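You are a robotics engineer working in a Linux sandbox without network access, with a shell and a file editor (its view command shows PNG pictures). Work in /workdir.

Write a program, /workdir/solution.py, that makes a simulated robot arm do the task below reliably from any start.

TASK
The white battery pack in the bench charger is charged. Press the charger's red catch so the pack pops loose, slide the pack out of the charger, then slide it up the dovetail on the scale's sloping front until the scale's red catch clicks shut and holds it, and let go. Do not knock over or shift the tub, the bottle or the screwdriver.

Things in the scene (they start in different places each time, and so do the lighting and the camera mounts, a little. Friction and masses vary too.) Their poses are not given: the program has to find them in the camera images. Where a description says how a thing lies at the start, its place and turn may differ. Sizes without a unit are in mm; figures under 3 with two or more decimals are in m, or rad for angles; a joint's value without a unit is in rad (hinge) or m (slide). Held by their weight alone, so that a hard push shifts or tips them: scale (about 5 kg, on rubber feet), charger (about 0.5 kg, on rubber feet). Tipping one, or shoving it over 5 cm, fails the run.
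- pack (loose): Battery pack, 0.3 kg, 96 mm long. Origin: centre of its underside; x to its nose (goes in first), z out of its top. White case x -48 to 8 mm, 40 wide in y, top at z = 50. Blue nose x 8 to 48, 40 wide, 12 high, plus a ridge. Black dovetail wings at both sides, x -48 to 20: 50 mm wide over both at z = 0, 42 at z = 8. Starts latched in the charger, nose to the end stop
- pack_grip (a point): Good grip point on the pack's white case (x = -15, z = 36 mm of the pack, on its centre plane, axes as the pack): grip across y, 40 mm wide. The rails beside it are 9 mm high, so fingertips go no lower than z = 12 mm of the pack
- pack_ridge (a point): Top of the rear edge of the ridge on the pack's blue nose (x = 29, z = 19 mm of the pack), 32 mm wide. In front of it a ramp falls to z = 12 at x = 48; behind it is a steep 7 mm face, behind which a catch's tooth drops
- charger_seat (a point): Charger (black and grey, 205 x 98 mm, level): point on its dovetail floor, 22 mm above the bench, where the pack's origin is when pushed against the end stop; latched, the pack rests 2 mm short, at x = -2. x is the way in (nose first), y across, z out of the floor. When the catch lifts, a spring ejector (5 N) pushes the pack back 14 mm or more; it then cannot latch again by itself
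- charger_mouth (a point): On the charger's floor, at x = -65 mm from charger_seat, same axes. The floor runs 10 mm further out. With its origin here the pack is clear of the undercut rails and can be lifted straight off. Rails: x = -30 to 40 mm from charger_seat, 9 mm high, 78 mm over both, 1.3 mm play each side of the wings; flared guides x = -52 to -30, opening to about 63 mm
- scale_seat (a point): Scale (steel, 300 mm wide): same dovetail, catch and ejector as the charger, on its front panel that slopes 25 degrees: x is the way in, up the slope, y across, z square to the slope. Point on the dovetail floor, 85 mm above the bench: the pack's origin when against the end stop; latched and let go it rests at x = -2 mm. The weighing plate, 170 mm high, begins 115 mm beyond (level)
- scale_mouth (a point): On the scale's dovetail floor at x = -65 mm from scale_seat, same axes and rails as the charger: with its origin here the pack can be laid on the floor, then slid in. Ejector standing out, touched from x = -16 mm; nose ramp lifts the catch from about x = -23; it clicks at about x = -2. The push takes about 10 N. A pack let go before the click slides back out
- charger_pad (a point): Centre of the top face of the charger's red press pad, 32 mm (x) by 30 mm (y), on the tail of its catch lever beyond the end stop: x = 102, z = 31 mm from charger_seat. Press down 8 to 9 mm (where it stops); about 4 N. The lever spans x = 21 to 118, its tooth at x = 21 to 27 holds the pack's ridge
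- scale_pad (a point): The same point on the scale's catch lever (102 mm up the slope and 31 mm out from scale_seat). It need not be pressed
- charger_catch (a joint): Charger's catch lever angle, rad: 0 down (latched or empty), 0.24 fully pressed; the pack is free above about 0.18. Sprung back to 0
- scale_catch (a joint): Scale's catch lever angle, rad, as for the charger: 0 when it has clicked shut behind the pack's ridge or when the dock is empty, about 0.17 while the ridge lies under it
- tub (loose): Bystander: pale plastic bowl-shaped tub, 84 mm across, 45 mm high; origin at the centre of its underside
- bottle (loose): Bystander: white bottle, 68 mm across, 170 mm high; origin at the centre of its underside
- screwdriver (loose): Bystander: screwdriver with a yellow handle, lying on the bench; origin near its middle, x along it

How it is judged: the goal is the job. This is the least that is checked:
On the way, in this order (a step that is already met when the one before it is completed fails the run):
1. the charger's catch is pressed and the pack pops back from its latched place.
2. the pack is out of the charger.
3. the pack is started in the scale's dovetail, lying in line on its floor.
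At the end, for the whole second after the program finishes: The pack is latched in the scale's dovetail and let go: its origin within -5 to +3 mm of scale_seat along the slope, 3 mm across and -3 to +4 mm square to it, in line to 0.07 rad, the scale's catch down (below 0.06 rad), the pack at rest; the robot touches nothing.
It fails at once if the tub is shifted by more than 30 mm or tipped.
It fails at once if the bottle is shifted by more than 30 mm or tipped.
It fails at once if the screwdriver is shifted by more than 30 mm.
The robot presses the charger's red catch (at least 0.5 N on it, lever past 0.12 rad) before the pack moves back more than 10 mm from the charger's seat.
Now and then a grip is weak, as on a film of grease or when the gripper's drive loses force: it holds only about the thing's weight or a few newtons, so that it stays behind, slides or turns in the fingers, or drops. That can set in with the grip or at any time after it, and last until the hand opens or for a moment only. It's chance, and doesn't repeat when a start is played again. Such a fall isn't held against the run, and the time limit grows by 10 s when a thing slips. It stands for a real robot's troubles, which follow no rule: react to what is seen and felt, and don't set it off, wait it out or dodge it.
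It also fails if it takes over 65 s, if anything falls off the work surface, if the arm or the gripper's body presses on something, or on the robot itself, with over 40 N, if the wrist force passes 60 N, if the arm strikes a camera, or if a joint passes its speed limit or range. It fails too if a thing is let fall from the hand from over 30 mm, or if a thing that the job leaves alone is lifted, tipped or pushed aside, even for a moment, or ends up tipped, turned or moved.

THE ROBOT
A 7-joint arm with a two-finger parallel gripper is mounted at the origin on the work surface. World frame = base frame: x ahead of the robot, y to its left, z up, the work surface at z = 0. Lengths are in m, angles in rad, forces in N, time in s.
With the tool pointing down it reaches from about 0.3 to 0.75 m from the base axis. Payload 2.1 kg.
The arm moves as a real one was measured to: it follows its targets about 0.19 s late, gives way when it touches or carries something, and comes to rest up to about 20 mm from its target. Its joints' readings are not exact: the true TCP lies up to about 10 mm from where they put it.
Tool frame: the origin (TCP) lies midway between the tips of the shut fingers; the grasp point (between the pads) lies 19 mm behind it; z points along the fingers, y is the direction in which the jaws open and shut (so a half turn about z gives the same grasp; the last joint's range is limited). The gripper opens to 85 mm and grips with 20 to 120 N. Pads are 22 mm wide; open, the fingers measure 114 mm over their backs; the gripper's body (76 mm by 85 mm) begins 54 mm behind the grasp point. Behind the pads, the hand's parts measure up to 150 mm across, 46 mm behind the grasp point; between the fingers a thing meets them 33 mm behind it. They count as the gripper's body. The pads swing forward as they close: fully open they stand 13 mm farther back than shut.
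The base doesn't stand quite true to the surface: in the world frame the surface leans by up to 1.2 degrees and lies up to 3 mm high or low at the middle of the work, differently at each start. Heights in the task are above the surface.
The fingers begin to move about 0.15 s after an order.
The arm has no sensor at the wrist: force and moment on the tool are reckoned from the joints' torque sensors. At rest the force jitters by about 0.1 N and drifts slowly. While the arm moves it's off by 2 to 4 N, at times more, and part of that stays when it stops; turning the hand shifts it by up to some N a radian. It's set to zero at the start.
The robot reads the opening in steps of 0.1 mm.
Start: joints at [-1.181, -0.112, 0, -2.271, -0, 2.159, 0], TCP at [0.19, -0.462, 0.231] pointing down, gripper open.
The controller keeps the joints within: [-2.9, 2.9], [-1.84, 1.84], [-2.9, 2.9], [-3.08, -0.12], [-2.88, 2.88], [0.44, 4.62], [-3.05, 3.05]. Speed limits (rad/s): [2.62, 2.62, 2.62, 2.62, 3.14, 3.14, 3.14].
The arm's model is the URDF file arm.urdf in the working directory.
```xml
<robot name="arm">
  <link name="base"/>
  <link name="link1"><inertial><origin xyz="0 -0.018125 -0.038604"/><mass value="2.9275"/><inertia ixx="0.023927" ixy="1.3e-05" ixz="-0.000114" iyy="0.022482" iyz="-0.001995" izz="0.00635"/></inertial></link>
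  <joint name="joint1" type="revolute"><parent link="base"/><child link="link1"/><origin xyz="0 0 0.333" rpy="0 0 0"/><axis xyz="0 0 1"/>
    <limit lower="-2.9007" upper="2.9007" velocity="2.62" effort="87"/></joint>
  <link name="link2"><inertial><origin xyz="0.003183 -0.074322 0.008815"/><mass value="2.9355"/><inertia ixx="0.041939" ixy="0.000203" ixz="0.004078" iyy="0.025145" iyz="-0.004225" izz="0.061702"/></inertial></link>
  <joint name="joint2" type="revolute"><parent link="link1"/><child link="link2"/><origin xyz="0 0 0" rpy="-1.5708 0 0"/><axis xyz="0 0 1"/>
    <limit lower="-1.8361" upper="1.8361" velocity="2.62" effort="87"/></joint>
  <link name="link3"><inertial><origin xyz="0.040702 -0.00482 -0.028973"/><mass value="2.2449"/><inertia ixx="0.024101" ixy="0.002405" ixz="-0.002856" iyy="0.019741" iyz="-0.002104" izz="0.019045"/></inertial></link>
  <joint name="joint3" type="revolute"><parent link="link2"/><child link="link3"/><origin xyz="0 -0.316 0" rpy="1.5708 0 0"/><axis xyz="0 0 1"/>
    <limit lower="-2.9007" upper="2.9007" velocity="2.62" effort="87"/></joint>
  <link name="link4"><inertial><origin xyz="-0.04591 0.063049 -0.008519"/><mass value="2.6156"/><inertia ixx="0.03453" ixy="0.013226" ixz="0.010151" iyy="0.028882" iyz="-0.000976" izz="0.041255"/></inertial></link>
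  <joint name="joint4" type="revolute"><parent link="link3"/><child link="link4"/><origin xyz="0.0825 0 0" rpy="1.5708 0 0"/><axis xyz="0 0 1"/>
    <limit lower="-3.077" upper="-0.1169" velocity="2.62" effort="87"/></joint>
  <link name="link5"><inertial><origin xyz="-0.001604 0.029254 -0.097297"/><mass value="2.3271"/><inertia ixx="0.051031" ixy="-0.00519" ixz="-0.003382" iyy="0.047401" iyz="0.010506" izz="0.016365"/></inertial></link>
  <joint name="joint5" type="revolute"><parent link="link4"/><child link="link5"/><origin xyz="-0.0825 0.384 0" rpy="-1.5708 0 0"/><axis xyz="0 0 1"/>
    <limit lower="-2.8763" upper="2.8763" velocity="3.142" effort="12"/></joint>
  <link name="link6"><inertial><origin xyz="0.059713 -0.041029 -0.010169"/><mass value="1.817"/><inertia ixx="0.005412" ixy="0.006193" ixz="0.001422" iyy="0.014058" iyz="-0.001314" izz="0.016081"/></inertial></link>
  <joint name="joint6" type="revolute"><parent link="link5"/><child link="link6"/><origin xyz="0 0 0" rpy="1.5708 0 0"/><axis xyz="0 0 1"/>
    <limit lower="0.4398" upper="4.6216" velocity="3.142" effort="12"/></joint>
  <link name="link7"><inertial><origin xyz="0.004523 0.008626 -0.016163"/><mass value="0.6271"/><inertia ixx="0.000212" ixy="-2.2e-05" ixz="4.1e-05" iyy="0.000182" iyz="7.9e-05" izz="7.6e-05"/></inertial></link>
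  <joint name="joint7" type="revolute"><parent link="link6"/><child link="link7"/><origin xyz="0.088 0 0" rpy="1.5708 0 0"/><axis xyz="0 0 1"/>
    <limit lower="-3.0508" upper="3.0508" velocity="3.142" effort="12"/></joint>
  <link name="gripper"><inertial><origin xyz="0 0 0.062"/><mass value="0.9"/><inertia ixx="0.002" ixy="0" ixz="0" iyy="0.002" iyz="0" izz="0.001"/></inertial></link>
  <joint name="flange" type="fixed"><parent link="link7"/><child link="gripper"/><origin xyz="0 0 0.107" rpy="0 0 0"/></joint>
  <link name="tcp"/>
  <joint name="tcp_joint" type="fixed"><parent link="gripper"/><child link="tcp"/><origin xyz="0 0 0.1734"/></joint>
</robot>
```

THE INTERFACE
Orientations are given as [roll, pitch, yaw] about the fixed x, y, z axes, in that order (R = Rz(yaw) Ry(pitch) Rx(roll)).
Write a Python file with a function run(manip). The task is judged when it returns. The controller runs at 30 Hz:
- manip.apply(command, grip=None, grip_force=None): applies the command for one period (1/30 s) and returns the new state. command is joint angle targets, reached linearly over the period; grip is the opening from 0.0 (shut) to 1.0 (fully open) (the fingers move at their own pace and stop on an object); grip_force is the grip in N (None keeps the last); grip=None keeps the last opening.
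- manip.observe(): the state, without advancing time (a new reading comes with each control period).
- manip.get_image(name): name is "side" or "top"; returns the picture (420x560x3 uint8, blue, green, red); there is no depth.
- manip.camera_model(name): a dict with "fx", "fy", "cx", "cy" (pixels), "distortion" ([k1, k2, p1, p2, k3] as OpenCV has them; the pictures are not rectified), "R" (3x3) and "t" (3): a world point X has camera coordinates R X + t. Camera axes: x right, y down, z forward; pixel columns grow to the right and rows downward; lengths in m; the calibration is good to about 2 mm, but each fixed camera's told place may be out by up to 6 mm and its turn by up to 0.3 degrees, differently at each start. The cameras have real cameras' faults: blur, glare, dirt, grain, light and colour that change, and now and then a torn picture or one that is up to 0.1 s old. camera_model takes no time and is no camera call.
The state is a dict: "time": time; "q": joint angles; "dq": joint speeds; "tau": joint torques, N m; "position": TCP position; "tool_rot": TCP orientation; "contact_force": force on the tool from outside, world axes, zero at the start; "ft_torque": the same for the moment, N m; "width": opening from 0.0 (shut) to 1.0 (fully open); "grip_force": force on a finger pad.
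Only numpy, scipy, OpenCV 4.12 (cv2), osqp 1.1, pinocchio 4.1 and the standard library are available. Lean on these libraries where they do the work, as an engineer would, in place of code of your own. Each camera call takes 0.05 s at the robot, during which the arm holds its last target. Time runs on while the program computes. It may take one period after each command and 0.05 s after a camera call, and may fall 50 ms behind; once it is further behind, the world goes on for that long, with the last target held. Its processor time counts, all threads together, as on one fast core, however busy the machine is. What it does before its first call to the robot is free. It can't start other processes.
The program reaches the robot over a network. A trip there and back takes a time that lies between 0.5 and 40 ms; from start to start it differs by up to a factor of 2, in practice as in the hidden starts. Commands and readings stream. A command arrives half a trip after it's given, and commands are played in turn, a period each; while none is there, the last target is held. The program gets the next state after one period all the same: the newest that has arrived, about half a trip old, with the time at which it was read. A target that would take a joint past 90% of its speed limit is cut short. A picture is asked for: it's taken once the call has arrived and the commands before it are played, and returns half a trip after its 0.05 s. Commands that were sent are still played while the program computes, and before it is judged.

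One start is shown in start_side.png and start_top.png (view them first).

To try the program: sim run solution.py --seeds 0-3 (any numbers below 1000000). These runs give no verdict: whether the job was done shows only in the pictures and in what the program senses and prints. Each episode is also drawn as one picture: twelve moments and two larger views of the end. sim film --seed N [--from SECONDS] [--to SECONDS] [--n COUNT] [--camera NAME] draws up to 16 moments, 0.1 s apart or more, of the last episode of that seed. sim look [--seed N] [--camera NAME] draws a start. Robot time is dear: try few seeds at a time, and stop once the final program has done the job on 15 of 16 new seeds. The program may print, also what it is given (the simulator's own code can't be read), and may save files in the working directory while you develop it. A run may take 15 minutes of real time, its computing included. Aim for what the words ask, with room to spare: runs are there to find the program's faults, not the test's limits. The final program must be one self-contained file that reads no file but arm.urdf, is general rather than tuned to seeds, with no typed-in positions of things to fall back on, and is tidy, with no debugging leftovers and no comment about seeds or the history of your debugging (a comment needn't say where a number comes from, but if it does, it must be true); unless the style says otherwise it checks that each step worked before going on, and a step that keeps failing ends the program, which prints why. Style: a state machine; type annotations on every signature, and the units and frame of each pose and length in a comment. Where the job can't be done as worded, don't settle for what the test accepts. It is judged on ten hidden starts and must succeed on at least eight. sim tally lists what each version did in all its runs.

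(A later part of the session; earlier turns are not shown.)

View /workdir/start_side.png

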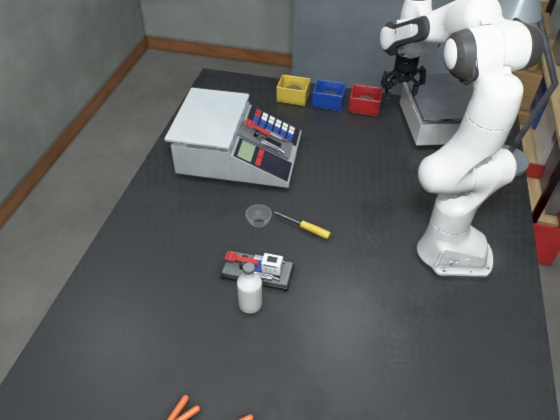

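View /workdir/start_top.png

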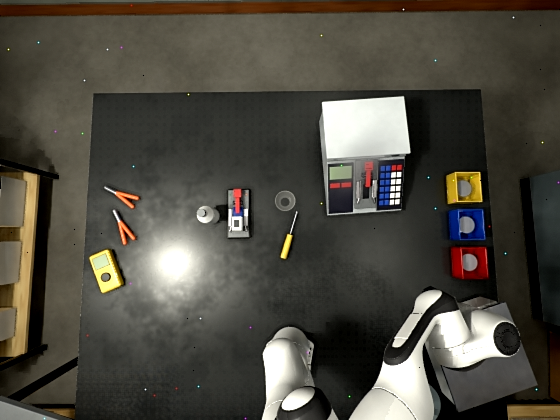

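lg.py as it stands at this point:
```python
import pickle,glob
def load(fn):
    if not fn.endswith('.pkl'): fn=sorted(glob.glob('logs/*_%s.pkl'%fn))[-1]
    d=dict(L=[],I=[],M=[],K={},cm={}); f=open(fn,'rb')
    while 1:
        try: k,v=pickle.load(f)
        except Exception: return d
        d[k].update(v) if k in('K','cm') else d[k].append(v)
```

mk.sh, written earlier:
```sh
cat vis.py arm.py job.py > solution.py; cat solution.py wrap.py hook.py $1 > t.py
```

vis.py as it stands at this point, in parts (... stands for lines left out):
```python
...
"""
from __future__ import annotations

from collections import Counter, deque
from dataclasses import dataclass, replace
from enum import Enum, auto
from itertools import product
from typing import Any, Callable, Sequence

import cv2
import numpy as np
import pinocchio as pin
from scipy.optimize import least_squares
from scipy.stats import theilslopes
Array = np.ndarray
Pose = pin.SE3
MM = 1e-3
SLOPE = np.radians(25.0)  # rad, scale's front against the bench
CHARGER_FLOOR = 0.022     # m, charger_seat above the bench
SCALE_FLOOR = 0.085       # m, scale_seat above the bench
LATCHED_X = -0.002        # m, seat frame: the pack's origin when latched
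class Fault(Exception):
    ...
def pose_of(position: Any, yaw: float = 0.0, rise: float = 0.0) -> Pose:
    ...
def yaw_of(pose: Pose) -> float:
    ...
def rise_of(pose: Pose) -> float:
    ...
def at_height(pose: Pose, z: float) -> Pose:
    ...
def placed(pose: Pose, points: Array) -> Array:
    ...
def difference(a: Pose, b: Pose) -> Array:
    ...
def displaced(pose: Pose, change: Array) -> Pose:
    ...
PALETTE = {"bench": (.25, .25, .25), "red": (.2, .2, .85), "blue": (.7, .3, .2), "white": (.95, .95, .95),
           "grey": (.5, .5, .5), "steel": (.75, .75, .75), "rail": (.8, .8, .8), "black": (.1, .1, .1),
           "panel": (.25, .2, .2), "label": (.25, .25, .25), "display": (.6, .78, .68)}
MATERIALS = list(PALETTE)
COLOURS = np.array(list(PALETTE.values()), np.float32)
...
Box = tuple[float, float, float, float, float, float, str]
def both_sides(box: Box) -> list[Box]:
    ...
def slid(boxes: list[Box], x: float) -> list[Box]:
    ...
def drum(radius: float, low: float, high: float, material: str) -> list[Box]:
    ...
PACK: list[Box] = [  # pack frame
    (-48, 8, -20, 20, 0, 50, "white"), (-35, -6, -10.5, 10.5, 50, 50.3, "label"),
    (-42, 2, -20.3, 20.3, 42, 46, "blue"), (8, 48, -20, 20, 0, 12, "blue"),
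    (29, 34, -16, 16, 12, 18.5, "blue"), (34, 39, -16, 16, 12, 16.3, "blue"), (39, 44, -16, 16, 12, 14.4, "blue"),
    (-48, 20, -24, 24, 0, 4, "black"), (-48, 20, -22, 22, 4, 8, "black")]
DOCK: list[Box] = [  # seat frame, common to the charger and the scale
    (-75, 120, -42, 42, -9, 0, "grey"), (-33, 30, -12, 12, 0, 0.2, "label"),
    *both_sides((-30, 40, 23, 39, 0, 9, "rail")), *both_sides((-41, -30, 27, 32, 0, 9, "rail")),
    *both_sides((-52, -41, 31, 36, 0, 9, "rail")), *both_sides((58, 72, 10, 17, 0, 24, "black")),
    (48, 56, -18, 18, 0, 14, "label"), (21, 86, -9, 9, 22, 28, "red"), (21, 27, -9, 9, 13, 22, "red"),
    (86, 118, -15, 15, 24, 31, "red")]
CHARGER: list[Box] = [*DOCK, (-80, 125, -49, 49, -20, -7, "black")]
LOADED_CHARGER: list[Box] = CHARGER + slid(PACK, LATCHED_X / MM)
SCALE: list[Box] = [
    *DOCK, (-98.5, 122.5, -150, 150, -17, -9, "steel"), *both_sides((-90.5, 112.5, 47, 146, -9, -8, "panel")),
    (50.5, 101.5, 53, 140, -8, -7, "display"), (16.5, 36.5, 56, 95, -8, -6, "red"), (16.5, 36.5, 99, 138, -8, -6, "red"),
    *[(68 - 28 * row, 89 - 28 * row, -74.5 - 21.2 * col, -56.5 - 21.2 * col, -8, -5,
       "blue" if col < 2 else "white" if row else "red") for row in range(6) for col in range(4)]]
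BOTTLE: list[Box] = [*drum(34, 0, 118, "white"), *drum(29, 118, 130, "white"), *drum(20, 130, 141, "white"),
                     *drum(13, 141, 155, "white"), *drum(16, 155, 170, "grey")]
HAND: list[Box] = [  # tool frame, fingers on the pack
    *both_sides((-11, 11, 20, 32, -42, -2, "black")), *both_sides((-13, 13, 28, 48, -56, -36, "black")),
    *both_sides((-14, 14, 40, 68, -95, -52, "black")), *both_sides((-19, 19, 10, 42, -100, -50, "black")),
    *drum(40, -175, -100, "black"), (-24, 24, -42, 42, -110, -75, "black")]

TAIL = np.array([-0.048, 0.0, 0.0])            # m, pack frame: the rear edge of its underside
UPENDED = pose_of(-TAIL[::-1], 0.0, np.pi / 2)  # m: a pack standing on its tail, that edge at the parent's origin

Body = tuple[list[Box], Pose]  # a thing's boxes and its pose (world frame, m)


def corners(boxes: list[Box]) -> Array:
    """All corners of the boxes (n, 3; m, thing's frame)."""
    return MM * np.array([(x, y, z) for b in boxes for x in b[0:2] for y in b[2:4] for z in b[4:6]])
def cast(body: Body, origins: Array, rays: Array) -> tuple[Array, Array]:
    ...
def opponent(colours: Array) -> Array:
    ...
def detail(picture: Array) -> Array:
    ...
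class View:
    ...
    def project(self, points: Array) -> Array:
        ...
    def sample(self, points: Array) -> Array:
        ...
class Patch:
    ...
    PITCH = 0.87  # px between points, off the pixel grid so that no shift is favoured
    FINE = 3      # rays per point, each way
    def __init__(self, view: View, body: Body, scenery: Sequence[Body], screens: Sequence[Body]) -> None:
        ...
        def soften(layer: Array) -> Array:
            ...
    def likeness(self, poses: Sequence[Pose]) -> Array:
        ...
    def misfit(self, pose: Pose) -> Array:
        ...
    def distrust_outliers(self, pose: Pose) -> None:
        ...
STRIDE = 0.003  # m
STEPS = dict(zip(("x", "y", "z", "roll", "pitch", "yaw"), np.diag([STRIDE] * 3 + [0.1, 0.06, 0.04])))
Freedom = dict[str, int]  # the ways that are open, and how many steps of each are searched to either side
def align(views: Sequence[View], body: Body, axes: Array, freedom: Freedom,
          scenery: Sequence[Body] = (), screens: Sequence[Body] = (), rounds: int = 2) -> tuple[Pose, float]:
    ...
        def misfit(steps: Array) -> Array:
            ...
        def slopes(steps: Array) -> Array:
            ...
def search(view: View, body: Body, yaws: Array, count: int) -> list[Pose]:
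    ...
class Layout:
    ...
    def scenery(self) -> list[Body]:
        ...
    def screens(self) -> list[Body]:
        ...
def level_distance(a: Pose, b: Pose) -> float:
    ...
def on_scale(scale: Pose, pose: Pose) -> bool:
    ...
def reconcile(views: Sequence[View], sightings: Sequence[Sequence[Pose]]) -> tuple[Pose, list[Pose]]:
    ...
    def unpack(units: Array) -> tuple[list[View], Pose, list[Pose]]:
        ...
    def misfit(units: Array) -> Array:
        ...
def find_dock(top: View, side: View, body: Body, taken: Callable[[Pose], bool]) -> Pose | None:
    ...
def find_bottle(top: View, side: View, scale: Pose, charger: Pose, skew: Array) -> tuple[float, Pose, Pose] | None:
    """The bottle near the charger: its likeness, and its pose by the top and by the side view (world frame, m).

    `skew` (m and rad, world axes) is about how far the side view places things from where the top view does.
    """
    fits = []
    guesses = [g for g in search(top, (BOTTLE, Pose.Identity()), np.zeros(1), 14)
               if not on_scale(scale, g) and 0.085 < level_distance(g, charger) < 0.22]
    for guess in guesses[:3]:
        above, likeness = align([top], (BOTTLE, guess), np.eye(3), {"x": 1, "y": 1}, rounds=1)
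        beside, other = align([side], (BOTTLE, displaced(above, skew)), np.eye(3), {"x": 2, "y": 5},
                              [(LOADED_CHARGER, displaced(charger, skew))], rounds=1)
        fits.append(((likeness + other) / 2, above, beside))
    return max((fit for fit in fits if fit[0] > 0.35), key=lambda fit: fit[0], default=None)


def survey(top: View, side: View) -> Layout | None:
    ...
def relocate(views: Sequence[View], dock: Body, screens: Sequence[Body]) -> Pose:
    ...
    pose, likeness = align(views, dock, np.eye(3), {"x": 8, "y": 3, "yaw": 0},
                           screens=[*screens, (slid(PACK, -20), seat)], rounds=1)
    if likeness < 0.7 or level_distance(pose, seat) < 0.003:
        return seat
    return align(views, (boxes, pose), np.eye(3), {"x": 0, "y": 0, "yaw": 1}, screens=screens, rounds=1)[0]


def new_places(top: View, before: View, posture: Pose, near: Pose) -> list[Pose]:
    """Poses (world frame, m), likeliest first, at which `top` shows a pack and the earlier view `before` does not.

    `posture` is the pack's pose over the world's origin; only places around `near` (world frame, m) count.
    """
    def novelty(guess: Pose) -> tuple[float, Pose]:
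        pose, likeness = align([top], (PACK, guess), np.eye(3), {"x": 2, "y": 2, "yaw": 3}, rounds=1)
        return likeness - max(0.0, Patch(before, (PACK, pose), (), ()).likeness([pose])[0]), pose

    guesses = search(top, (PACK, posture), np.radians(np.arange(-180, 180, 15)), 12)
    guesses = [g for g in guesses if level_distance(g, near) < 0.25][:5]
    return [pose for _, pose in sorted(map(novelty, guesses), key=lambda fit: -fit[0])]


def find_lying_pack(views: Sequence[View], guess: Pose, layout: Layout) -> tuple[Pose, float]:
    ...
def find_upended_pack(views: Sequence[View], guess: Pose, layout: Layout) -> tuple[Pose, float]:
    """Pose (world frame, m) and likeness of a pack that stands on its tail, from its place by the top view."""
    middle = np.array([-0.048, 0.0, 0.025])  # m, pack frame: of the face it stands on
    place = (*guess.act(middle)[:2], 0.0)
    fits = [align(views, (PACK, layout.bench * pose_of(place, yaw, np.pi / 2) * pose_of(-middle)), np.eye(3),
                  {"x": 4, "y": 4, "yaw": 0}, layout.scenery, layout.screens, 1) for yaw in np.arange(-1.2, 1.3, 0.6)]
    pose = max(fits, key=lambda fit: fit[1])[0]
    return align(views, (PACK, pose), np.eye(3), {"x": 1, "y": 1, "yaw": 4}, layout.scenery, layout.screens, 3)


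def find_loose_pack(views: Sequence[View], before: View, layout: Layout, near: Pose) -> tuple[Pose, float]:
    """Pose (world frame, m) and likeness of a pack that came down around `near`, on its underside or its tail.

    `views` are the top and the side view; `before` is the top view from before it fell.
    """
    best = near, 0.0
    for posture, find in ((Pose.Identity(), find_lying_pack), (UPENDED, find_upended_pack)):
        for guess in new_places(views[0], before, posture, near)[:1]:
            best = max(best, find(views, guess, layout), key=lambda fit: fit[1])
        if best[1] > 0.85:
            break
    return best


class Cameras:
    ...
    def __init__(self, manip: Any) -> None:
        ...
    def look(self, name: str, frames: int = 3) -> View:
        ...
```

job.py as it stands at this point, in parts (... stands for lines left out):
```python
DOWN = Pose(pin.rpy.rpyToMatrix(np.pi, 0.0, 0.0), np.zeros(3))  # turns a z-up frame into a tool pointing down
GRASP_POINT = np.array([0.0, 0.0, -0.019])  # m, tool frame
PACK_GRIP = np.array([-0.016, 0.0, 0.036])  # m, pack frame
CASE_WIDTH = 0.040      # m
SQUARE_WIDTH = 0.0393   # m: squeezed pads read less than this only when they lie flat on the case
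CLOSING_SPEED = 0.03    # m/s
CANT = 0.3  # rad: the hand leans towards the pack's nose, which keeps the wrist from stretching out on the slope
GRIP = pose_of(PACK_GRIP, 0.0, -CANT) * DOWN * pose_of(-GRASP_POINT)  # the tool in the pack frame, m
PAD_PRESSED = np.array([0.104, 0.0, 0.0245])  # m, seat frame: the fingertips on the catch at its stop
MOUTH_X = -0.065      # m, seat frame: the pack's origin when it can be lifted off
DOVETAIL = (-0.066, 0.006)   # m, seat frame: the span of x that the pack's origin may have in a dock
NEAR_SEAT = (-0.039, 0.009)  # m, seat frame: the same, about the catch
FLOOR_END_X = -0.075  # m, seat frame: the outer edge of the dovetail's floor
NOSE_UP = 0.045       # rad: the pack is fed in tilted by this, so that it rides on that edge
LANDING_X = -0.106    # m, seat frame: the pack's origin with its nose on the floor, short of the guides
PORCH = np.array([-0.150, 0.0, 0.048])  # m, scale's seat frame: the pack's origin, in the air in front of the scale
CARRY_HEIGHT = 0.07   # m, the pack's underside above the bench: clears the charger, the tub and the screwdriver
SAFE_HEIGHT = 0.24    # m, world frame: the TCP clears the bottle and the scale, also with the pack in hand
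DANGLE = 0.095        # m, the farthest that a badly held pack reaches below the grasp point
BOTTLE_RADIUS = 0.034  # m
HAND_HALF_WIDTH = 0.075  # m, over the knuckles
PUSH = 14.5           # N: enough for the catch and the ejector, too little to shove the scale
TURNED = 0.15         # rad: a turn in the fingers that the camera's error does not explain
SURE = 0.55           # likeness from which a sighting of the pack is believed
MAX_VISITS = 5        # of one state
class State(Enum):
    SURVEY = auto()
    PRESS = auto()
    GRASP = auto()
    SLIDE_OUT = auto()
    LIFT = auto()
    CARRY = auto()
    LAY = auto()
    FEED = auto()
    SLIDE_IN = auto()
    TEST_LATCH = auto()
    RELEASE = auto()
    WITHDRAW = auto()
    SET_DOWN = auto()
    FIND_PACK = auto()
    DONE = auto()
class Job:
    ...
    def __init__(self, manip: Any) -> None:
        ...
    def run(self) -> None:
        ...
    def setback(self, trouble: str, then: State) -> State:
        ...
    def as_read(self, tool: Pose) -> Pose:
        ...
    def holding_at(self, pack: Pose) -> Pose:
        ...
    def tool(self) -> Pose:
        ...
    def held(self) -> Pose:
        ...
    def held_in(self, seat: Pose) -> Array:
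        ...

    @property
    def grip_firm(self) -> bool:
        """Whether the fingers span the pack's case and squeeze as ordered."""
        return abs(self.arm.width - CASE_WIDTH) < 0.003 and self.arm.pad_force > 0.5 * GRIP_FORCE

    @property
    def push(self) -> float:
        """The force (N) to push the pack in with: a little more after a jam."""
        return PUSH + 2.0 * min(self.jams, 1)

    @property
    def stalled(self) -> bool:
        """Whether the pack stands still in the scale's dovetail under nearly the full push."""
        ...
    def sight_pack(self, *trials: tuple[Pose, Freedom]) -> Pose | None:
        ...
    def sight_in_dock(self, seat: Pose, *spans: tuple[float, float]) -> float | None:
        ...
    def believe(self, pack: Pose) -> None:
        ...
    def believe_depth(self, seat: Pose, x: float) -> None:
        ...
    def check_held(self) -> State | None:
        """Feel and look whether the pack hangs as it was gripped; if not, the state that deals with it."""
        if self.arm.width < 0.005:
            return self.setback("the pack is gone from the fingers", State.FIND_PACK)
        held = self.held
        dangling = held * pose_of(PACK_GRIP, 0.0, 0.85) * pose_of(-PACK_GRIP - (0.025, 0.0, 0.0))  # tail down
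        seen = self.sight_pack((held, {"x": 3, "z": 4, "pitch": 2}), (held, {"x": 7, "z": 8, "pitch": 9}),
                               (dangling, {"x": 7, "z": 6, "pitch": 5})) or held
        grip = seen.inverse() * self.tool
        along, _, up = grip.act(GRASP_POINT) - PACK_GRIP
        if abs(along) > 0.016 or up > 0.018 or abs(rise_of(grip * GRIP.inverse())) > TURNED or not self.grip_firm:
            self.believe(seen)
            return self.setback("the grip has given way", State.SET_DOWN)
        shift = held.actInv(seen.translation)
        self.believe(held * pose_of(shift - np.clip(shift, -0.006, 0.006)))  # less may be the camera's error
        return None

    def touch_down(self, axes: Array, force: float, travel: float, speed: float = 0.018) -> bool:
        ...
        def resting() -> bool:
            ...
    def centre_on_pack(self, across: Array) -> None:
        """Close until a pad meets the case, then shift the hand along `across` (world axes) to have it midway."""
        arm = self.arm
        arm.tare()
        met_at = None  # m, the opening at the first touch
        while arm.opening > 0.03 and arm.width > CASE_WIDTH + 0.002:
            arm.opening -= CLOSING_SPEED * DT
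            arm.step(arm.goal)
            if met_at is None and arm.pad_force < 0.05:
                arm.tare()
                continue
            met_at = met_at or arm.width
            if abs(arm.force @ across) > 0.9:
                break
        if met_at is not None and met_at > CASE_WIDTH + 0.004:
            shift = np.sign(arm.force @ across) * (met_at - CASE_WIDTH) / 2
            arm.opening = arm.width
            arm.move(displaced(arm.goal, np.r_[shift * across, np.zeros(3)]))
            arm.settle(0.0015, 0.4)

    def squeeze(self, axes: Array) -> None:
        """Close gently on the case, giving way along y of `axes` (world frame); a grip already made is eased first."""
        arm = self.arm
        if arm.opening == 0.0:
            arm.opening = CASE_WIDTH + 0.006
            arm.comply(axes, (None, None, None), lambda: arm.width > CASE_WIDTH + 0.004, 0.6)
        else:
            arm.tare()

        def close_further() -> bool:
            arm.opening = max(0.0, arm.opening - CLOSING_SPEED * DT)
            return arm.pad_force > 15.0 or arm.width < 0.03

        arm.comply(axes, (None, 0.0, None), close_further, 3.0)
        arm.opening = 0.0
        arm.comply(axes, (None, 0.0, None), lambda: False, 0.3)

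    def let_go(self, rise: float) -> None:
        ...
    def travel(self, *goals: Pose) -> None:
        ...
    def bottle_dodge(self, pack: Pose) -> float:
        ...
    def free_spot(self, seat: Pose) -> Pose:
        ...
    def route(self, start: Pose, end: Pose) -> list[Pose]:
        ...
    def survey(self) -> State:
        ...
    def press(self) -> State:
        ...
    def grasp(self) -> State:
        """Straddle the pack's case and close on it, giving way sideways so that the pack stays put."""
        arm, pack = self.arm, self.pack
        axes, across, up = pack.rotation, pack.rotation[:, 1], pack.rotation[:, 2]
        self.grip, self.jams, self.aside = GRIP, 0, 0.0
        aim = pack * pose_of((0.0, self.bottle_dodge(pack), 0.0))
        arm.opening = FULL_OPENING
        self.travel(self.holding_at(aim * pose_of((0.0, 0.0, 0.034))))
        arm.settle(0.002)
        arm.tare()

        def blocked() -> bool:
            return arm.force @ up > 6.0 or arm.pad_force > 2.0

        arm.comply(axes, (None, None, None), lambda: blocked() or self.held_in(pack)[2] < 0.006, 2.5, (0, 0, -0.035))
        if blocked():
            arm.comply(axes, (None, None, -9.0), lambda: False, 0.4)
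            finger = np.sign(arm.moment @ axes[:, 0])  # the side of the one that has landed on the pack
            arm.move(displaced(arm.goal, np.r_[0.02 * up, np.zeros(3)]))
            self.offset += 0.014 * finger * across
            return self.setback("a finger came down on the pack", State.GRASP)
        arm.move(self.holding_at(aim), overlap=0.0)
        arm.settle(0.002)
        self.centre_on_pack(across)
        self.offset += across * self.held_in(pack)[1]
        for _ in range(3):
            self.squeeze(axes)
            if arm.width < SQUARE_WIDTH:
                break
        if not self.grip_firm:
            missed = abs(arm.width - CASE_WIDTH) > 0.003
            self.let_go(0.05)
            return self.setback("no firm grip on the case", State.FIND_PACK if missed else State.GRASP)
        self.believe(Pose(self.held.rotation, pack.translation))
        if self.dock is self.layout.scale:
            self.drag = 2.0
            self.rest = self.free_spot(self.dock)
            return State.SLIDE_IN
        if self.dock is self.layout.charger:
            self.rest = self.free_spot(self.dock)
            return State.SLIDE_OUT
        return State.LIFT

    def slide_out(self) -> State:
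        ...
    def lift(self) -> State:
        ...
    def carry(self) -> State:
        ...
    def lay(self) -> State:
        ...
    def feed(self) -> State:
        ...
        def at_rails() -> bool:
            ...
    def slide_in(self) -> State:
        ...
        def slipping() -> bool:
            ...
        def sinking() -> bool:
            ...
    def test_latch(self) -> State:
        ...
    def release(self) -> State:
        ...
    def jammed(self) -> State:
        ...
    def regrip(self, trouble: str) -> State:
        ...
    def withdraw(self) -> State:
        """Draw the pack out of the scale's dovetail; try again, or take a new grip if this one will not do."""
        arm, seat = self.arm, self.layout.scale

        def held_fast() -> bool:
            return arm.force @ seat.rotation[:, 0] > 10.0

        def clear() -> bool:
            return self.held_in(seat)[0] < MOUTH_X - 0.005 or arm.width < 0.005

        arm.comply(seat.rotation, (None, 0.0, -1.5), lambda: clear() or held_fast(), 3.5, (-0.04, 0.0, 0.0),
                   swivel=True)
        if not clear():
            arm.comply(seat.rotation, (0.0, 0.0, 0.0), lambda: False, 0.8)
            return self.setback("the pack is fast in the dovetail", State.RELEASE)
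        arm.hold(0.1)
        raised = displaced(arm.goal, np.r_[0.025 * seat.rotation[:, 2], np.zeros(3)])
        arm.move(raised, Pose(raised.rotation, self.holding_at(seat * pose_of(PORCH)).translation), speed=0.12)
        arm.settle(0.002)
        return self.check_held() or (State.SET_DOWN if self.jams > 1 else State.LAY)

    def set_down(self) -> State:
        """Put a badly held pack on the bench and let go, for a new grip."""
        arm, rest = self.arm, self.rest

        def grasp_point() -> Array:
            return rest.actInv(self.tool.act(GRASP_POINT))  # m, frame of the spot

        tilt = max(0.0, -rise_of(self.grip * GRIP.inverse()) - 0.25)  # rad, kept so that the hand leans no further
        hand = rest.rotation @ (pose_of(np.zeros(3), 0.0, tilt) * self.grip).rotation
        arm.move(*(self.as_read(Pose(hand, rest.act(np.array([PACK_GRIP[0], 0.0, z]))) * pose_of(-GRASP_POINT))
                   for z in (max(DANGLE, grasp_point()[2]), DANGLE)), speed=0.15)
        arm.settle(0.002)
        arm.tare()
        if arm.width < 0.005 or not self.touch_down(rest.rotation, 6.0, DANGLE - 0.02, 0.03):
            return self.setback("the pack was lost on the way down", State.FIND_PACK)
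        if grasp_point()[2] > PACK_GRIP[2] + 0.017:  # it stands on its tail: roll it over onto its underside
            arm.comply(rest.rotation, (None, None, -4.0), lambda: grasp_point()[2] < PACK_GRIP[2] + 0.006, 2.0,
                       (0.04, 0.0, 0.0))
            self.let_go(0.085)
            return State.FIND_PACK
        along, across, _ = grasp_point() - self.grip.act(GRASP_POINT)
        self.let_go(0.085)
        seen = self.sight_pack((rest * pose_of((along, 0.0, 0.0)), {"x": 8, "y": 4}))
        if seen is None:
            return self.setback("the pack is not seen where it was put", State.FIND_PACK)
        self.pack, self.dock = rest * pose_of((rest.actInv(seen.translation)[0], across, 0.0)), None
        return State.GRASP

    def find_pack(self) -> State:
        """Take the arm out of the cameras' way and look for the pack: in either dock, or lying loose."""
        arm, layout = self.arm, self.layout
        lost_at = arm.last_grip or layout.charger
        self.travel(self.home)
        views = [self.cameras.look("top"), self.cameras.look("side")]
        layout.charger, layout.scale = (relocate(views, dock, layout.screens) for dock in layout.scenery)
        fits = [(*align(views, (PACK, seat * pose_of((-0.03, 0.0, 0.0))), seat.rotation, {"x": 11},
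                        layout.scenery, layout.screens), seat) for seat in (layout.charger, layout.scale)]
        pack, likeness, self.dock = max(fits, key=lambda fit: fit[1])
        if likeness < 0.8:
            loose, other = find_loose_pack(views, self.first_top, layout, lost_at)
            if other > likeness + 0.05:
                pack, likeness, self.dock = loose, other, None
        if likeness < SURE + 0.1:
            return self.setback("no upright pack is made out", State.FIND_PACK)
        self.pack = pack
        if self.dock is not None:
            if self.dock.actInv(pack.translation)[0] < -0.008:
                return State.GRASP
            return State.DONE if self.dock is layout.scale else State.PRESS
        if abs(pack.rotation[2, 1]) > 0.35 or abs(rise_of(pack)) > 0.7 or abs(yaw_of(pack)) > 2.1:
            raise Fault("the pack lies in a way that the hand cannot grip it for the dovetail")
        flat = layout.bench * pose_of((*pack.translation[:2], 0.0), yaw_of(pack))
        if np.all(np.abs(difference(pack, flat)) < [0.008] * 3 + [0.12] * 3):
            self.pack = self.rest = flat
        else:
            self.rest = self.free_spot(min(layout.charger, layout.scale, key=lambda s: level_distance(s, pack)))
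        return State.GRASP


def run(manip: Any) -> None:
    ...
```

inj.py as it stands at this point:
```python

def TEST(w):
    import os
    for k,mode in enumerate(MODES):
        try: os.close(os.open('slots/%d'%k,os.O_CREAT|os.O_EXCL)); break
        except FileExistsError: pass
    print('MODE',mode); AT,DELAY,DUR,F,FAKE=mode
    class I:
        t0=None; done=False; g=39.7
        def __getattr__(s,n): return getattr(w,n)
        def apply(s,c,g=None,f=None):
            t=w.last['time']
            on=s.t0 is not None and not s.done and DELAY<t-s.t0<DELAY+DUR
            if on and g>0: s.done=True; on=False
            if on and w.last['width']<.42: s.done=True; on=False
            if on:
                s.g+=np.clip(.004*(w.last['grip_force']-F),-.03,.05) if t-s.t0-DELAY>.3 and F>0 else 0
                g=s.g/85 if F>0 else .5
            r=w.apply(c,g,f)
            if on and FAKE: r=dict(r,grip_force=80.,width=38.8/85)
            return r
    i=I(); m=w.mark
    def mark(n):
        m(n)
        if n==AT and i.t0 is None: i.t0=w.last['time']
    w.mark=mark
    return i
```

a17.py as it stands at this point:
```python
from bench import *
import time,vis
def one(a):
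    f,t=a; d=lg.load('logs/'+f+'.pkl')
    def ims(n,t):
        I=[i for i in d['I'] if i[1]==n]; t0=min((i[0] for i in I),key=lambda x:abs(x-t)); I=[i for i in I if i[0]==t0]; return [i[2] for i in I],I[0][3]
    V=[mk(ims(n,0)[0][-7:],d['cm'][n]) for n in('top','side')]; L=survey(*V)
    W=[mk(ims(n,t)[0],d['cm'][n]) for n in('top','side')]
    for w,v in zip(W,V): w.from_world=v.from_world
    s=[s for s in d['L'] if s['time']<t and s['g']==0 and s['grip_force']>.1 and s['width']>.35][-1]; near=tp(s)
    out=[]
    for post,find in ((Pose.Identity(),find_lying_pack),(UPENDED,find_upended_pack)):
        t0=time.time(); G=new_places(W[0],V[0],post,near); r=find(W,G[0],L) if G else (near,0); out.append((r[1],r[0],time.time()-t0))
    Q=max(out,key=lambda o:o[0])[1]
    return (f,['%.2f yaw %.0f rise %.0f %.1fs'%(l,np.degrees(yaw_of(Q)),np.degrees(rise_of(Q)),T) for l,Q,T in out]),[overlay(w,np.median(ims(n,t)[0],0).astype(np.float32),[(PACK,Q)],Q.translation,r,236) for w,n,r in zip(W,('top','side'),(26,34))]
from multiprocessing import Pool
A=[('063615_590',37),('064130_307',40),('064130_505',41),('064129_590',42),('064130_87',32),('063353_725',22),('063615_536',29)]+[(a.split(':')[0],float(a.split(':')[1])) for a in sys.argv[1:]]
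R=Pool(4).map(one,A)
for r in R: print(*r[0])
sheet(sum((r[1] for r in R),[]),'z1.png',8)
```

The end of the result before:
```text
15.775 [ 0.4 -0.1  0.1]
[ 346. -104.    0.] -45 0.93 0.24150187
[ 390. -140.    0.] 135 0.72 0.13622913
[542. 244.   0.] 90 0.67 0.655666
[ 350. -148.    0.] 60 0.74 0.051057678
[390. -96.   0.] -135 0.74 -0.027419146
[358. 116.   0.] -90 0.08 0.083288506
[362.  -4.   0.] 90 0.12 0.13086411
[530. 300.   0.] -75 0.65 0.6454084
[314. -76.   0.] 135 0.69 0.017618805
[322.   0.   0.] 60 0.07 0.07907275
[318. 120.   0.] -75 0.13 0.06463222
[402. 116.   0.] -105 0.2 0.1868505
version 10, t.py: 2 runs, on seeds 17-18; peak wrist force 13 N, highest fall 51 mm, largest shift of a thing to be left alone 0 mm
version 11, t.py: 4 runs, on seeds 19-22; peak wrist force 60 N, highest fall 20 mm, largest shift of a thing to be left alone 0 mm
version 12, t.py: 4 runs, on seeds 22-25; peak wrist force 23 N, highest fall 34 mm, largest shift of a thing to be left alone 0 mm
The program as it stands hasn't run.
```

```bash
cd /workdir; python3 - <<'E'
def rep(a,b):
    global s
    assert s.count(a)==1,(s.count(a),a)
    s=s.replace(a,b)
s=open('vis.py').read()
rep('''def new_places(top: View, before: View, posture: Pose, near: Pose) -> list[Pose]:
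    """Poses (world frame, m), likeliest first, at which `top` shows a pack and the earlier view `before` does not.
''','''def new_place(top: View, before: View, posture: Pose, near: Pose) -> tuple[Pose, float]:
    """The pose (world frame, m) at which `top` best shows a pack and the earlier view `before` does not; its score.
''')
rep("def novelty(guess: Pose) -> tuple[float, Pose]:","def novelty(guess: Pose) -> tuple[Pose, float]:")
rep("return likeness - max(0.0, Patch(before, (PACK, pose), (), ()).likeness([pose])[0]), pose","return pose, likeness - max(0.0, Patch(before, (PACK, pose), (), ()).likeness([pose])[0] - 0.35)")
rep("return [pose for _, pose in sorted(map(novelty, guesses), key=lambda fit: -fit[0])]","return max(map(novelty, guesses), key=itemgetter(1), default=(near, 0.0))")
rep('''    for posture, find in ((Pose.Identity(), find_lying_pack), (UPENDED, find_upended_pack)):
        for guess in new_places(views[0], before, posture, near)[:1]:
            best = max(best, find(views, guess, layout), key=lambda fit: fit[1])
        if best[1] > 0.85:
            break
''','''    leads = [(*new_place(views[0], before, posture, near), find)
             for posture, find in ((Pose.Identity(), find_lying_pack), (UPENDED, find_upended_pack))]
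    for guess, score, find in sorted(leads, key=itemgetter(1), reverse=True):
        if score > 0.0 and best[1] < 0.85:
            best = max(best, find(views, guess, layout), key=itemgetter(1))
''')
s=s.replace("key=lambda fit: fit[1]","key=itemgetter(1)").replace("key=lambda fit: fit[0]","key=itemgetter(0)")
rep("from typing","from operator import itemgetter\nfrom typing")
rep("[:5]","[:4]")
rep('''TAIL = np.array([-0.048, 0.0, 0.0])            # m, pack frame: the rear edge of its underside
UPENDED = pose_of(-TAIL[::-1], 0.0, np.pi / 2)  # m: a pack standing on its tail, that edge at the parent's origin
''','''HEEL = np.array([-0.048, 0.0, 0.0])  # m, pack frame: the rear edge of its underside
UPENDED = pose_of((0.0, 0.0, 0.0), 0.0, np.pi / 2) * pose_of(-HEEL)  # m: a pack on its tail, its heel at the origin
''')
rep("middle = np.array([-0.048, 0.0, 0.025])","middle = HEEL + (0.0, 0.0, 0.025)")
open('vis.py','w').write(s)

s=open('job.py').read()
s=s.replace("key=lambda fit: fit[1]","key=itemgetter(1)")
rep('''        arm, pack = self.arm, self.pack
        axes''','''        arm = self.arm
        upended = max(0.0, rise_of(self.pack) - STEEPEST)  # rad by which the hand must meet it askew
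        pack = self.pack * pose_of(PACK_GRIP, 0.0, -upended) * pose_of(-PACK_GRIP)
        axes''')
rep('''        self.believe(Pose(self.held.rotation, pack.translation))
''','''        self.believe(Pose(self.held.rotation, pack.translation) * pack.inverse() * self.pack)
        if upended > TURNED:
            return State.SET_DOWN
''')
rep("TURNED = ","STEEPEST = 0.65       # rad: the rise of the pack up to which the hand tilts with it\nTURNED = ")
s=s.replace("self.arm.width < 0.005","self.empty").replace("arm.width < 0.005","self.empty")
rep('''    @property
    def push(self)''','''    @property
    def empty(self) -> bool:
        """Whether the fingers have closed further than any part of the pack allows."""
        return self.arm.width < 0.03

    @property
    def push(self)''')
rep('''        if not clear():
''','''        if self.empty:
            return self.setback("the pack is gone from the fingers", State.FIND_PACK)
        if not clear():
''')
rep('''            return self.held_in(seat)[0] < MOUTH_X - 0.005 or self.empty

        arm.comply(seat.rotation, (None, 0.0, -1.5), lambda: clear() or held_fast(), 3.5, (-0.04, 0.0, 0.0),
                   swivel=True)
''','''            return self.held_in(seat)[0] < MOUTH_X - 0.005

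        arm.comply(np.eye(3), (None, None, None), lambda: self.grip_firm or self.empty, 0.4)
        arm.comply(seat.rotation, (None, 0.0, -1.5), lambda: clear() or held_fast() or self.empty, 3.5,
                   (-0.04, 0.0, 0.0), swivel=True)
''')
a=s.index("        if grasp_point()[2] > PACK_GRIP[2] + 0.017"); b=s.index("    def find_pack")
s=s[:a]+'''        heel, across = rest.actInv(self.held.act(HEEL))[0], grasp_point()[1]
        flat, upended = rest * pose_of((heel - HEEL[0], 0.0, 0.0)), rest * pose_of((grasp_point()[0] + 0.025, 0.0, 0.0)) * UPENDED
        self.let_go(0.085)
        seen = self.sight_pack((flat, {"x": 8, "y": 4}), (upended, {"y": 4, "z": 7, "roll": 3}))
        if seen is None:
            return self.setback("the pack is not seen where it was put", State.FIND_PACK)
        self.pack, self.dock = seen * pose_of((0.0, across - rest.actInv(seen.translation)[1], 0.0)), None
        return State.GRASP

'''+s[b:]
rep('''        if likeness < SURE + 0.1:
            return self.setback("no upright pack is made out", State.FIND_PACK)
''','''        if likeness < SURE + (0.2 if self.dock is None else 0.1):
            return self.setback("no pack is made out that lies on its underside or its tail", State.FIND_PACK)
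''')
rep("abs(rise_of(pack)) > 0.7 or","not -0.7 < rise_of(pack) < 1.7 or")
open('job.py','w').write(s)

s=open('inj.py').read()
rep("            if on:\n","            s.n=s.n+1 if on and w.last['grip_force']<.02 else 0\n            if on and F>0 and s.n>12: s.done=True; on=False; print('LOST',t)\n            if on:\n")
rep("g=39.7","g=39.3; n=0")
rep("np.clip(.004*(w.last['grip_force']-F),-.03,.05) if t-s.t0-DELAY>.3 and F>0 else 0","np.clip(.0012*(w.last['grip_force']-F),-.03,.05) if t-s.t0-DELAY>.2 and F>0 else 0")
open('inj.py','w').write(s)
E
sed -i 's/G=new_places(W\[0\],V\[0\],post,near); r=find(W,G\[0\],L) if G else (near,0)/G=new_place(W[0],V[0],post,near); print(f,G[1]); r=find(W,G[0],L)/' a17.py; python3 a17.py
python3 - <<'E'
import lg,numpy as np
d=lg.load('logs/064129_590.pkl')
print([(round(s['time'],1),round(s['g']*85,2),round(s['width']*85,1),round(s['grip_force'],1)) for s in d['L'] if 25.5<s['time']<30][::4])
E
```

```text
064130_505 0.605223536491394
064130_505 0.8963998556137085
064130_307 0.54545658826828
064130_307 0.858088493347168
063615_536 0.960230827331543
063615_536 0.7146495580673218
063615_590 0.6252465844154358
063615_590 0.9158966541290283
064130_87 0.934546709060669
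064130_87 0.6638051271438599
064129_590 0.7446072101593018
064129_590 0.7856754064559937
063353_725 0.9628415703773499
063353_725 0.7672619819641113
063615_590 ['0.65 yaw 26 rise 43 2.3s', '0.89 yaw 15 rise 90 1.1s']
064130_307 ['0.67 yaw -147 rise 46 2.2s', '0.87 yaw -7 rise 90 0.6s']
064130_505 ['0.60 yaw 176 rise 41 2.3s', '0.88 yaw -49 rise 90 0.8s']
064129_590 ['0.69 yaw 103 rise 34 2.5s', '0.43 yaw 90 rise 90 0.7s']
064130_87 ['0.94 yaw -45 rise 0 1.9s', '0.49 yaw -1 rise 90 0.8s']
063353_725 ['0.93 yaw 7 rise 2 2.1s', '0.29 yaw 25 rise 90 0.7s']
063615_536 ['0.94 yaw -1 rise -1 1.7s', '0.50 yaw 42 rise 90 0.9s']
[(25.5, 0.0, 38.9, 80.7), (25.7, 0.0, 38.9, 80.7), (25.8, 39.7, 38.9, 81.2), (25.9, 39.7, 39.7, 15.9), (26.1, np.float64(39.85), 39.7, 15.8), (26.2, np.float64(40.05), 39.9, 12.5), (26.3, np.float64(40.17), 40.0, 6.4), (26.5, np.float64(40.18), 40.1, 0.9), (26.6, np.float64(40.15), 40.2, 0.6), (26.7, np.float64(40.12), 40.2, 0.7), (26.9, np.float64(40.09), 40.1, 0.9), (27.0, np.float64(40.07), 40.1, 1.2), (27.1, np.float64(40.05), 40.1, 1.4), (27.3, np.float64(40.03), 40.1, 1.7), (27.4, np.float64(40.02), 40.1, 2.1), (27.5, np.float64(40.02), 40.1, 2.4), (27.7, np.float64(40.01), 40.1, 2.0), (28.0, np.float64(40.0), 40.0, 2.2), (28.2, np.float64(40.0), 40.1, 2.5), (28.3, np.float64(40.0), 40.1, 2.5), (28.4, np.float64(40.0), 40.0, 2.3), (28.6, np.float64(40.0), 40.0, 2.3), (28.7, np.float64(39.99), 40.0, 2.4), (28.8, np.float64(39.99), 40.0, 2.3), (29.0, np.float64(39.99), 40.0, 2.2), (29.1, np.float64(39.98), 40.0, 2.1), (29.2, np.float64(39.98), 40.0, 1.9), (29.4, np.float64(39.96), 40.0, 1.5), (29.5, np.float64(39.95), 40.0, 1.5), (29.6, np.float64(39.93), 40.0, 1.2), (29.8, np.float64(39.91), 40.0, 1.3), (29.9, np.float64(39.89), 39.9, 0.2)]
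```

```bash
cd /workdir; sed -i 's/g=39.3; n=0/g=39.85; n=0/; s/DELAY>.2 and/DELAY>.45 and/; s/\.0012\*/.002*/' inj.py
(echo "MODES=[('slide_in',0.3,99,2.5,1),('slide_in',0.3,0.6,0,0),('feed',0.8,0.6,0,0),('feed',0.5,99,2.5,1)]"; cat inj.py) > i1.py
rm -rf slots; mkdir slots; sh mk.sh i1.py; sim run t.py --seeds 22-25 | grep -v drawn | cut -c1-260
```

```text
seed 22: ran (53.13 s, 1.12 s of it while the program computed)
  peaks (forces smoothed over 0.04 s; joint_speed as a share of its limit): {'wrist_N': 13.11, 'joint_speed': 0.51}
  printed:
    logs/064554_590.pkl
    MODE ('feed', 0.8, 0.6, 0, 0)
     C [ 505.  -362.4   23.4] S [600.5 190.2  83.8] bottle [ -2.7 122.8 -22. ] True
      8.8 press      off [0. 0. 5.] grip [0. 0. 0.] 0.0 held [-39.6  -7.6  75.4] w 7.9/0 <0.91 [-10.7  -0.    0. ] -0.0>
     13.0 grasp      off [ 1.5 -7.2  5. ] grip [ 0.3 -0.1  0.4] 0.0 held [-40.7   0.   -0. ] w 38.9/80 
     14.2 slide_out  off [ 1.5 -7.2  5. ] grip [ 0.4 -0.1  0.4] 0.0 held [-66.8  -0.3  -0.1] w 38.9/80 <0.90 [-0.1  0.   0. ] -0.0>
     15.5 lift       off [ 1.5 -7.2  5. ] grip [ 0.4 -0.1  0.4] -0.0 held [-70.8  -1.5  47. ] w 38.9/81 <0.91 [0.9 0.  0.8] 1.0>
     19.9 carry      off [ 1.5 -7.2  5. ] grip [ 0.4 -0.1 -6.5] -0.0 held [-151.9   -0.2   54.4] w 38.9/81 <0.92 [-0.9  0.  12.9] 0.2>
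     23.3 lay        off [ 1.  -0.7  5. ] grip [ 4.5 -0.1 -4.3] -0.0 held [-109.6   -4.6   -1.2] w 38.9/81 <0.89 [-3.4 -5.2  0. ] 3.3>
    24.3 s: the pack gave way in the fingers; next WITHDRAW
     24.3 feed       off [ 1.  -0.7  5. ] grip [ 4.5 -0.1 -4.3] -0.0 held [-83.1   0.3  -0.5] w 41.3/0 
    26.3 s: the grip has given way; next SET_DOWN
     26.3 withdraw   off [ 1.  -0.7  5. ] grip [ 39.6  -0.1 -18.5] -42.6 held [-167.8   -0.2   51.1] w 35.6/80 <0.28 [ 3.9  0.  -1.3] 6.3> <0.76 [-14.6   0.    1.7] 34.9> <0.87 [-16.6  -0.   15. ] -6.1>
     32.2 set_down   off [ 1.  -0.7  5. ] grip [ 39.6  -0.1 -18.5] -42.6 held [-168.8    0.8   97.6] w 66.0/0 <0.94 [-10.1   1.1  -0. ] -0.0>
     37.9 grasp      off [ 1.  -0.3  5. ] grip [0.5 0.2 0.7] 0.0 held [-35.1 553.6 -22. ] w 38.8/80 
     39.3 lift       off [ 1.  -0.3  5. ] grip [0.5 0.2 0.7] 0.0 held [-35.4 552.5  45.9] w 38.8/81 <0.92 [ 0.8  0.  -0.6] -0.2>
     40.8 carry      off [ 1.  -0.3  5. ] grip [0.5 0.2 0.7] 0.0 held [-151.8    0.4   47.4] w 38.8/81 <0.91 [1.6 0.  0.4] 3.5>
     44.3 lay        off [ 1.  -0.3  5. ] grip [-1.3  0.2 -1.4] 0.0 held [-103.1    0.3   -0.5] w 38.8/81 <0.92 [2.2 1.  0. ] 2.0>
     46.2 feed       off [ 1.  -0.3  5. ] grip [-1.1  0.2 -1. ] -0.3 held [-61.5  -0.1   0.5] w 38.8/81 
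     49.1 slide_in   off [ 1.  -0.3  5. ] grip [-1.1  0.2 -1. ] -0.3 held [-0.6 -2.   1.5] w 38.8/81 
     50.2 test_latch off [ 1.  -0.3  5. ] grip [-1.1  0.2 -1. ] -0.3 held [-1.8 -1.9  0.9] w 38.8/81 
     51.6 release    off [ 1.  -0.3  5. ] grip [-1.1  0.2 -1. ] -0.3 held [27.4 -2.2 85.8] w 66.0/0 <0.91 [12.9  0.   0. ] 0.0>
    The pack is latched in the scale.
seed 23: ran (32.06 s, 1.15 s of it while the program computed)
  peaks (forces smoothed over 0.04 s; joint_speed as a share of its limit): {'wrist_N': 12.52, 'joint_speed': 0.52}
  printed:
    logs/064554_307.pkl
    MODE ('feed', 0.5, 99, 2.5, 1)
     C [477.1 186.9  20.6] S [ 567.9 -343.3   87.1] bottle [  5.7 116.8 -22. ] True
      8.6 press      off [0.  0.  7.7] grip [0. 0. 0.] 0.0 held [-44.2  -7.1  75.9] w 7.9/0 <0.89 [-15.9  -0.    0. ] 0.0>
     13.6 grasp      off [-0.  -0.2  7.7] grip [0.1 0.5 0.4] -0.0 held [-45.9   0.    0. ] w 38.8/80 
     14.7 slide_out  off [-0.  -0.2  7.7] grip [-0.1  0.5  0.4] -0.0 held [-66.5  -0.5  -0.3] w 38.8/80 <0.74 [ 0.2 -0.   0. ] 0.0> <0.76 [-35.9  -0.   -0. ] 0.0>
     16.0 lift       off [-0.  -0.2  7.7] grip [-0.1  0.5  0.4] 0.0 held [-69.   -1.5  46.3] w 38.8/81 <0.79 [-0.3 -0.   3.2] 0.1> <0.79 [-0.3 -0.   3.2] 0.1> <0.31 [-19.7   0.   17.1] 18.9>
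     19.9 carry      off [-0.  -0.2  7.7] grip [-0.1  0.5  0.4] -0.0 held [-148.7    0.1   46.6] w 38.8/81 <0.94 [ 3.3  0.  -0.6] 0.7>
     23.2 lay        off [0.1 0.9 7.7] grip [-5.   0.5  2.9] 0.0 held [-100.2   -1.4   -1.2] w 38.8/81 <0.93 [ 4.9 -0.8  0. ] 0.1>
     25.0 feed       off [0.1 0.9 7.7] grip [-5.1  0.5  2.9] 0.2 held [-59.9   0.    1.4] w 38.8/80 
     27.9 slide_in   off [0.1 0.9 7.7] grip [-5.1  0.5  2.9] 0.2 held [2.7 0.8 3.4] w 38.8/80 
     29.1 test_latch off [0.1 0.9 7.7] grip [-5.1  0.5  2.9] 0.2 held [1.4 0.8 2.8] w 38.8/80 
     30.6 release    off [0.1 0.9 7.7] grip [-5.1  0.5  2.9] 0.2 held [29.8  0.8 87.7] w 66.0/0 <0.86 [13.4  0.  -0. ] 0.0>
    The pack is latched in the scale.
seed 24: ran (69.95 s, 1.84 s of it while the program computed)
  peaks (forces smoothed over 0.04 s; joint_speed as a share of its limit): {'wrist_N': 14.4, 'joint_speed': 0.69}
  printed:
    logs/064554_87.pkl
    MODE ('slide_in', 0.3, 99, 2.5, 1)
     C [ 478.6 -161.4   20.4] S [579.2 345.7  90.5] bottle [-29.6 126.5 -22. ] True
      8.3 press      off [0.  0.  4.8] grip [0. 0. 0.] 0.0 held [-48.   -6.2  76. ] w 7.9/0 <0.91 [-20.2   0.    0. ] -0.0>
     14.1 grasp      off [-1.9 -7.4  4.7] grip [ 0.1 -0.1  0.7] 0.0 held [-50.2  -0.   -0. ] w 38.7/80 
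     14.9 slide_out  off [-1.9 -7.4  4.7] grip [-0.1 -0.1  0.7] 0.0 held [-66.1  -0.6  -0.3] w 38.7/80 <0.86 [0.1 0.  0. ] -0.0>
     16.3 lift       off [-1.9 -7.4  4.7] grip [-0.1 -0.1  0.7] 0.0 held [-69.3  -0.9  46.1] w 38.5/83 <0.93 [ 2.9 -0.  -2.2] 1.6>
     20.1 carry      off [-1.9 -7.4  4.7] grip [-0.1 -0.1  0.7] 0.0 held [-151.9   -0.1   47.2] w 38.5/83 <0.91 [2.  0.  4.5] 5.7>
     24.2 lay        off [-2.  -3.2  4.8] grip [-0.1 -0.1 -0.4] 0.0 held [-105.6   -3.7   -1.6] w 38.5/84 <0.92 [ 0.9 -2.5 -0. ] 4.7>
     26.1 feed       off [-2.  -3.2  4.8] grip [ 1.4 -0.1  1.5] -2.4 held [-61.5   0.2   1.5] w 38.5/84 
    28.7 s: the pack slipped on the way in; next WITHDRAW
     28.7 slide_in   off [-2.  -3.2  4.8] grip [19.2 -0.1  1.5] -2.4 held [-16.8   0.1   4. ] w 38.8/80 <0.81 [-1.8 -0.   0. ] -0.0>
    LOST 31.7167
    32.2 s: the pack is gone from the fingers; next FIND_PACK
     32.2 withdraw   off [-2.  -3.2  4.8] grip [19.2 -0.1  1.5] -2.4 held [-149.7    0.1   48.2] w 0.1/0 
     35.4 find_pack  off [-2.  -3.2  4.8] grip [19.2 -0.1  1.5] -2.4 held [-302.8 -798.2  294.9] w 0.0/0 <0.40 [-0.7  0.   0. ] -0.0> <0.39 [0.1 0.  0. ] -0.0> <0.67 [ 2.9 -3.   0. ] 0.0> <0.54 [-0.8 -2.6  0. ] 0.0> <0.08 [-3.4  2.6  0. ] 0.0> <0.54 [9.2 2.9 0
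     44.7 grasp      off [-0.9 -5.8  4.8] grip [ 0.9 -0.  -0.7] -53.4 held [-127.1  487.4   26. ] w 38.8/80 
     49.4 set_down   off [-0.9 -5.8  4.8] grip [ 0.9 -0.  -0.7] -53.4 held [-124.4   -0.5   84. ] w 66.0/0 <0.95 [-9.1  1.2 -0. ] 0.0>
     54.8 grasp      off [-0.9 -3.5  4.8] grip [ 0.6  0.1 -0.8] -0.0 held [-212.6  465.3  -22. ] w 38.8/81 
     56.1 lift       off [-0.9 -3.5  4.8] grip [ 0.6  0.1 -0.8] -0.0 held [-212.8  466.1   46.8] w 38.8/81 <0.92 [ 2.   0.  -2.7] 1.8>
     57.1 carry      off [-0.9 -3.5  4.8] grip [ 0.6  0.1 -0.8] -0.0 held [-150.     0.4   47.2] w 38.8/81 <0.91 [ 1.6  0.  -0.2] 6.7>
     60.9 lay        off [-0.9 -2.7  4.8] grip [-1.8  0.1 -2.6] -0.0 held [-103.4   -0.    -1.3] w 38.8/81 <0.91 [ 3.5  1.4 -0. ] 5.6>
     62.7 feed       off [-0.9 -2.7  4.8] grip [-1.1  0.1 -1.6] -1.2 held [-61.4  -0.2   1.6] w 38.8/81 
     65.8 slide_in   off [-0.9 -2.7  4.8] grip [-1.1  0.1 -1.6] -1.2 held [ 0.3 -1.1  3.4] w 38.8/81 
     67.0 test_latch off [-0.9 -2.7  4.8] grip [-1.1  0.1 -1.6] -1.2 held [-1.1 -1.1  2.8] w 38.8/81 
     68.4 release    off [-0.9 -2.7  4.8] grip [-1.1  0.1 -1.6] -1.2 held [28.7  0.7 87.2] w 66.0/0 <0.89 [13.  0. -0.] -0.0>
    The pack is latched in the scale.
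seed 25: ran (44.39 s, 1.72 s of it while the program computed)
  peaks (forces smoothed over 0.04 s; joint_speed as a share of its limit): {'wrist_N': 38.69, 'joint_speed': 0.82}
  printed:
    logs/064554_505.pkl
    MODE ('slide_in', 0.3, 0.6, 0, 0)
     C [406.8 334.5  19.4] S [ 505.4 -180.8   86.2] bottle [ 35.  113.1 -22. ] True
     10.0 press      off [0.  0.  6.9] grip [0. 0. 0.] 0.0 held [-49.4   0.2  76.2] w 7.9/0 <0.90 [-20.5   0.    0. ] 0.0>
     16.1 grasp      off [-0.2  0.9  6.9] grip [-0.1 -0.2  0.4] -0.0 held [-50.5  -0.    0. ] w 38.9/80 
     17.1 slide_out  off [-0.2  0.9  6.9] grip [-0.1 -0.2  0.4] -0.0 held [-68.2  -0.2   0.1] w 38.9/80 <0.86 [0. 0. 0.] 0.0>
     18.4 lift       off [-0.2  0.9  6.9] grip [-0.1 -0.2  0.4] 0.0 held [-71.3  -1.8  46.5] w 38.9/81 <0.89 [-0.1 -0.  -4.3] 0.2>
     21.7 carry      off [-0.2  0.9  6.9] grip [-0.1 -0.2  0.4] 0.0 held [-149.2    0.6   48.3] w 38.9/81 <0.90 [-0.3  0.   0.3] 1.2>
     25.7 lay        off [-0.3 -2.2  6.9] grip [-2.5 -0.2 -3.6] -0.0 held [-102.9    2.7   -1.4] w 38.9/81 <0.90 [2.6 3.9 0. ] 1.0>
     27.6 feed       off [-0.3 -2.2  6.9] grip [-2.2 -0.2 -3.5] -0.4 held [-60.5  -0.5   0.6] w 38.9/81 
    28.6 s: the pack slipped on the way in; next WITHDRAW
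     28.6 slide_in   off [-0.3 -2.2  6.9] grip [-2.2 -0.2 -3.5] -0.4 held [-36.4  -2.1   0.4] w 42.5/0 <0.39 [6.6 0.  0. ] 0.0>
    29.1 s: the pack is gone from the fingers; next FIND_PACK
     29.1 withdraw   off [-0.3 -2.2  6.9] grip [-2.2 -0.2 -3.5] -0.4 held [-32.3  -2.1   1. ] w 20.6/0 
     31.5 find_pack  off [-0.3 -2.2  6.9] grip [-2.2 -0.2 -3.5] -0.4 held [-207.4 -314.6  249.3] w 0.0/0 <0.42 [ 3.7 -0.   0. ] 0.0> <0.31 [0.7 0.  0. ] 0.0> <0.56 [ 1.1 -5.1  0. ] 0.0> <0.69 [-6.1 -3.7  0. ] 0.0> <0.61 [-4.   6.5  0. ] 0.0> <0.57 [8.1 5.  0. 
     42.4 grasp      off [0.5 1.8 6.8] grip [ 0.6  6.8 -7.8] -52.8 held [-139. -481.   26.] w 39.7/79 
    Stopped: the arm ran into something
4 run
```

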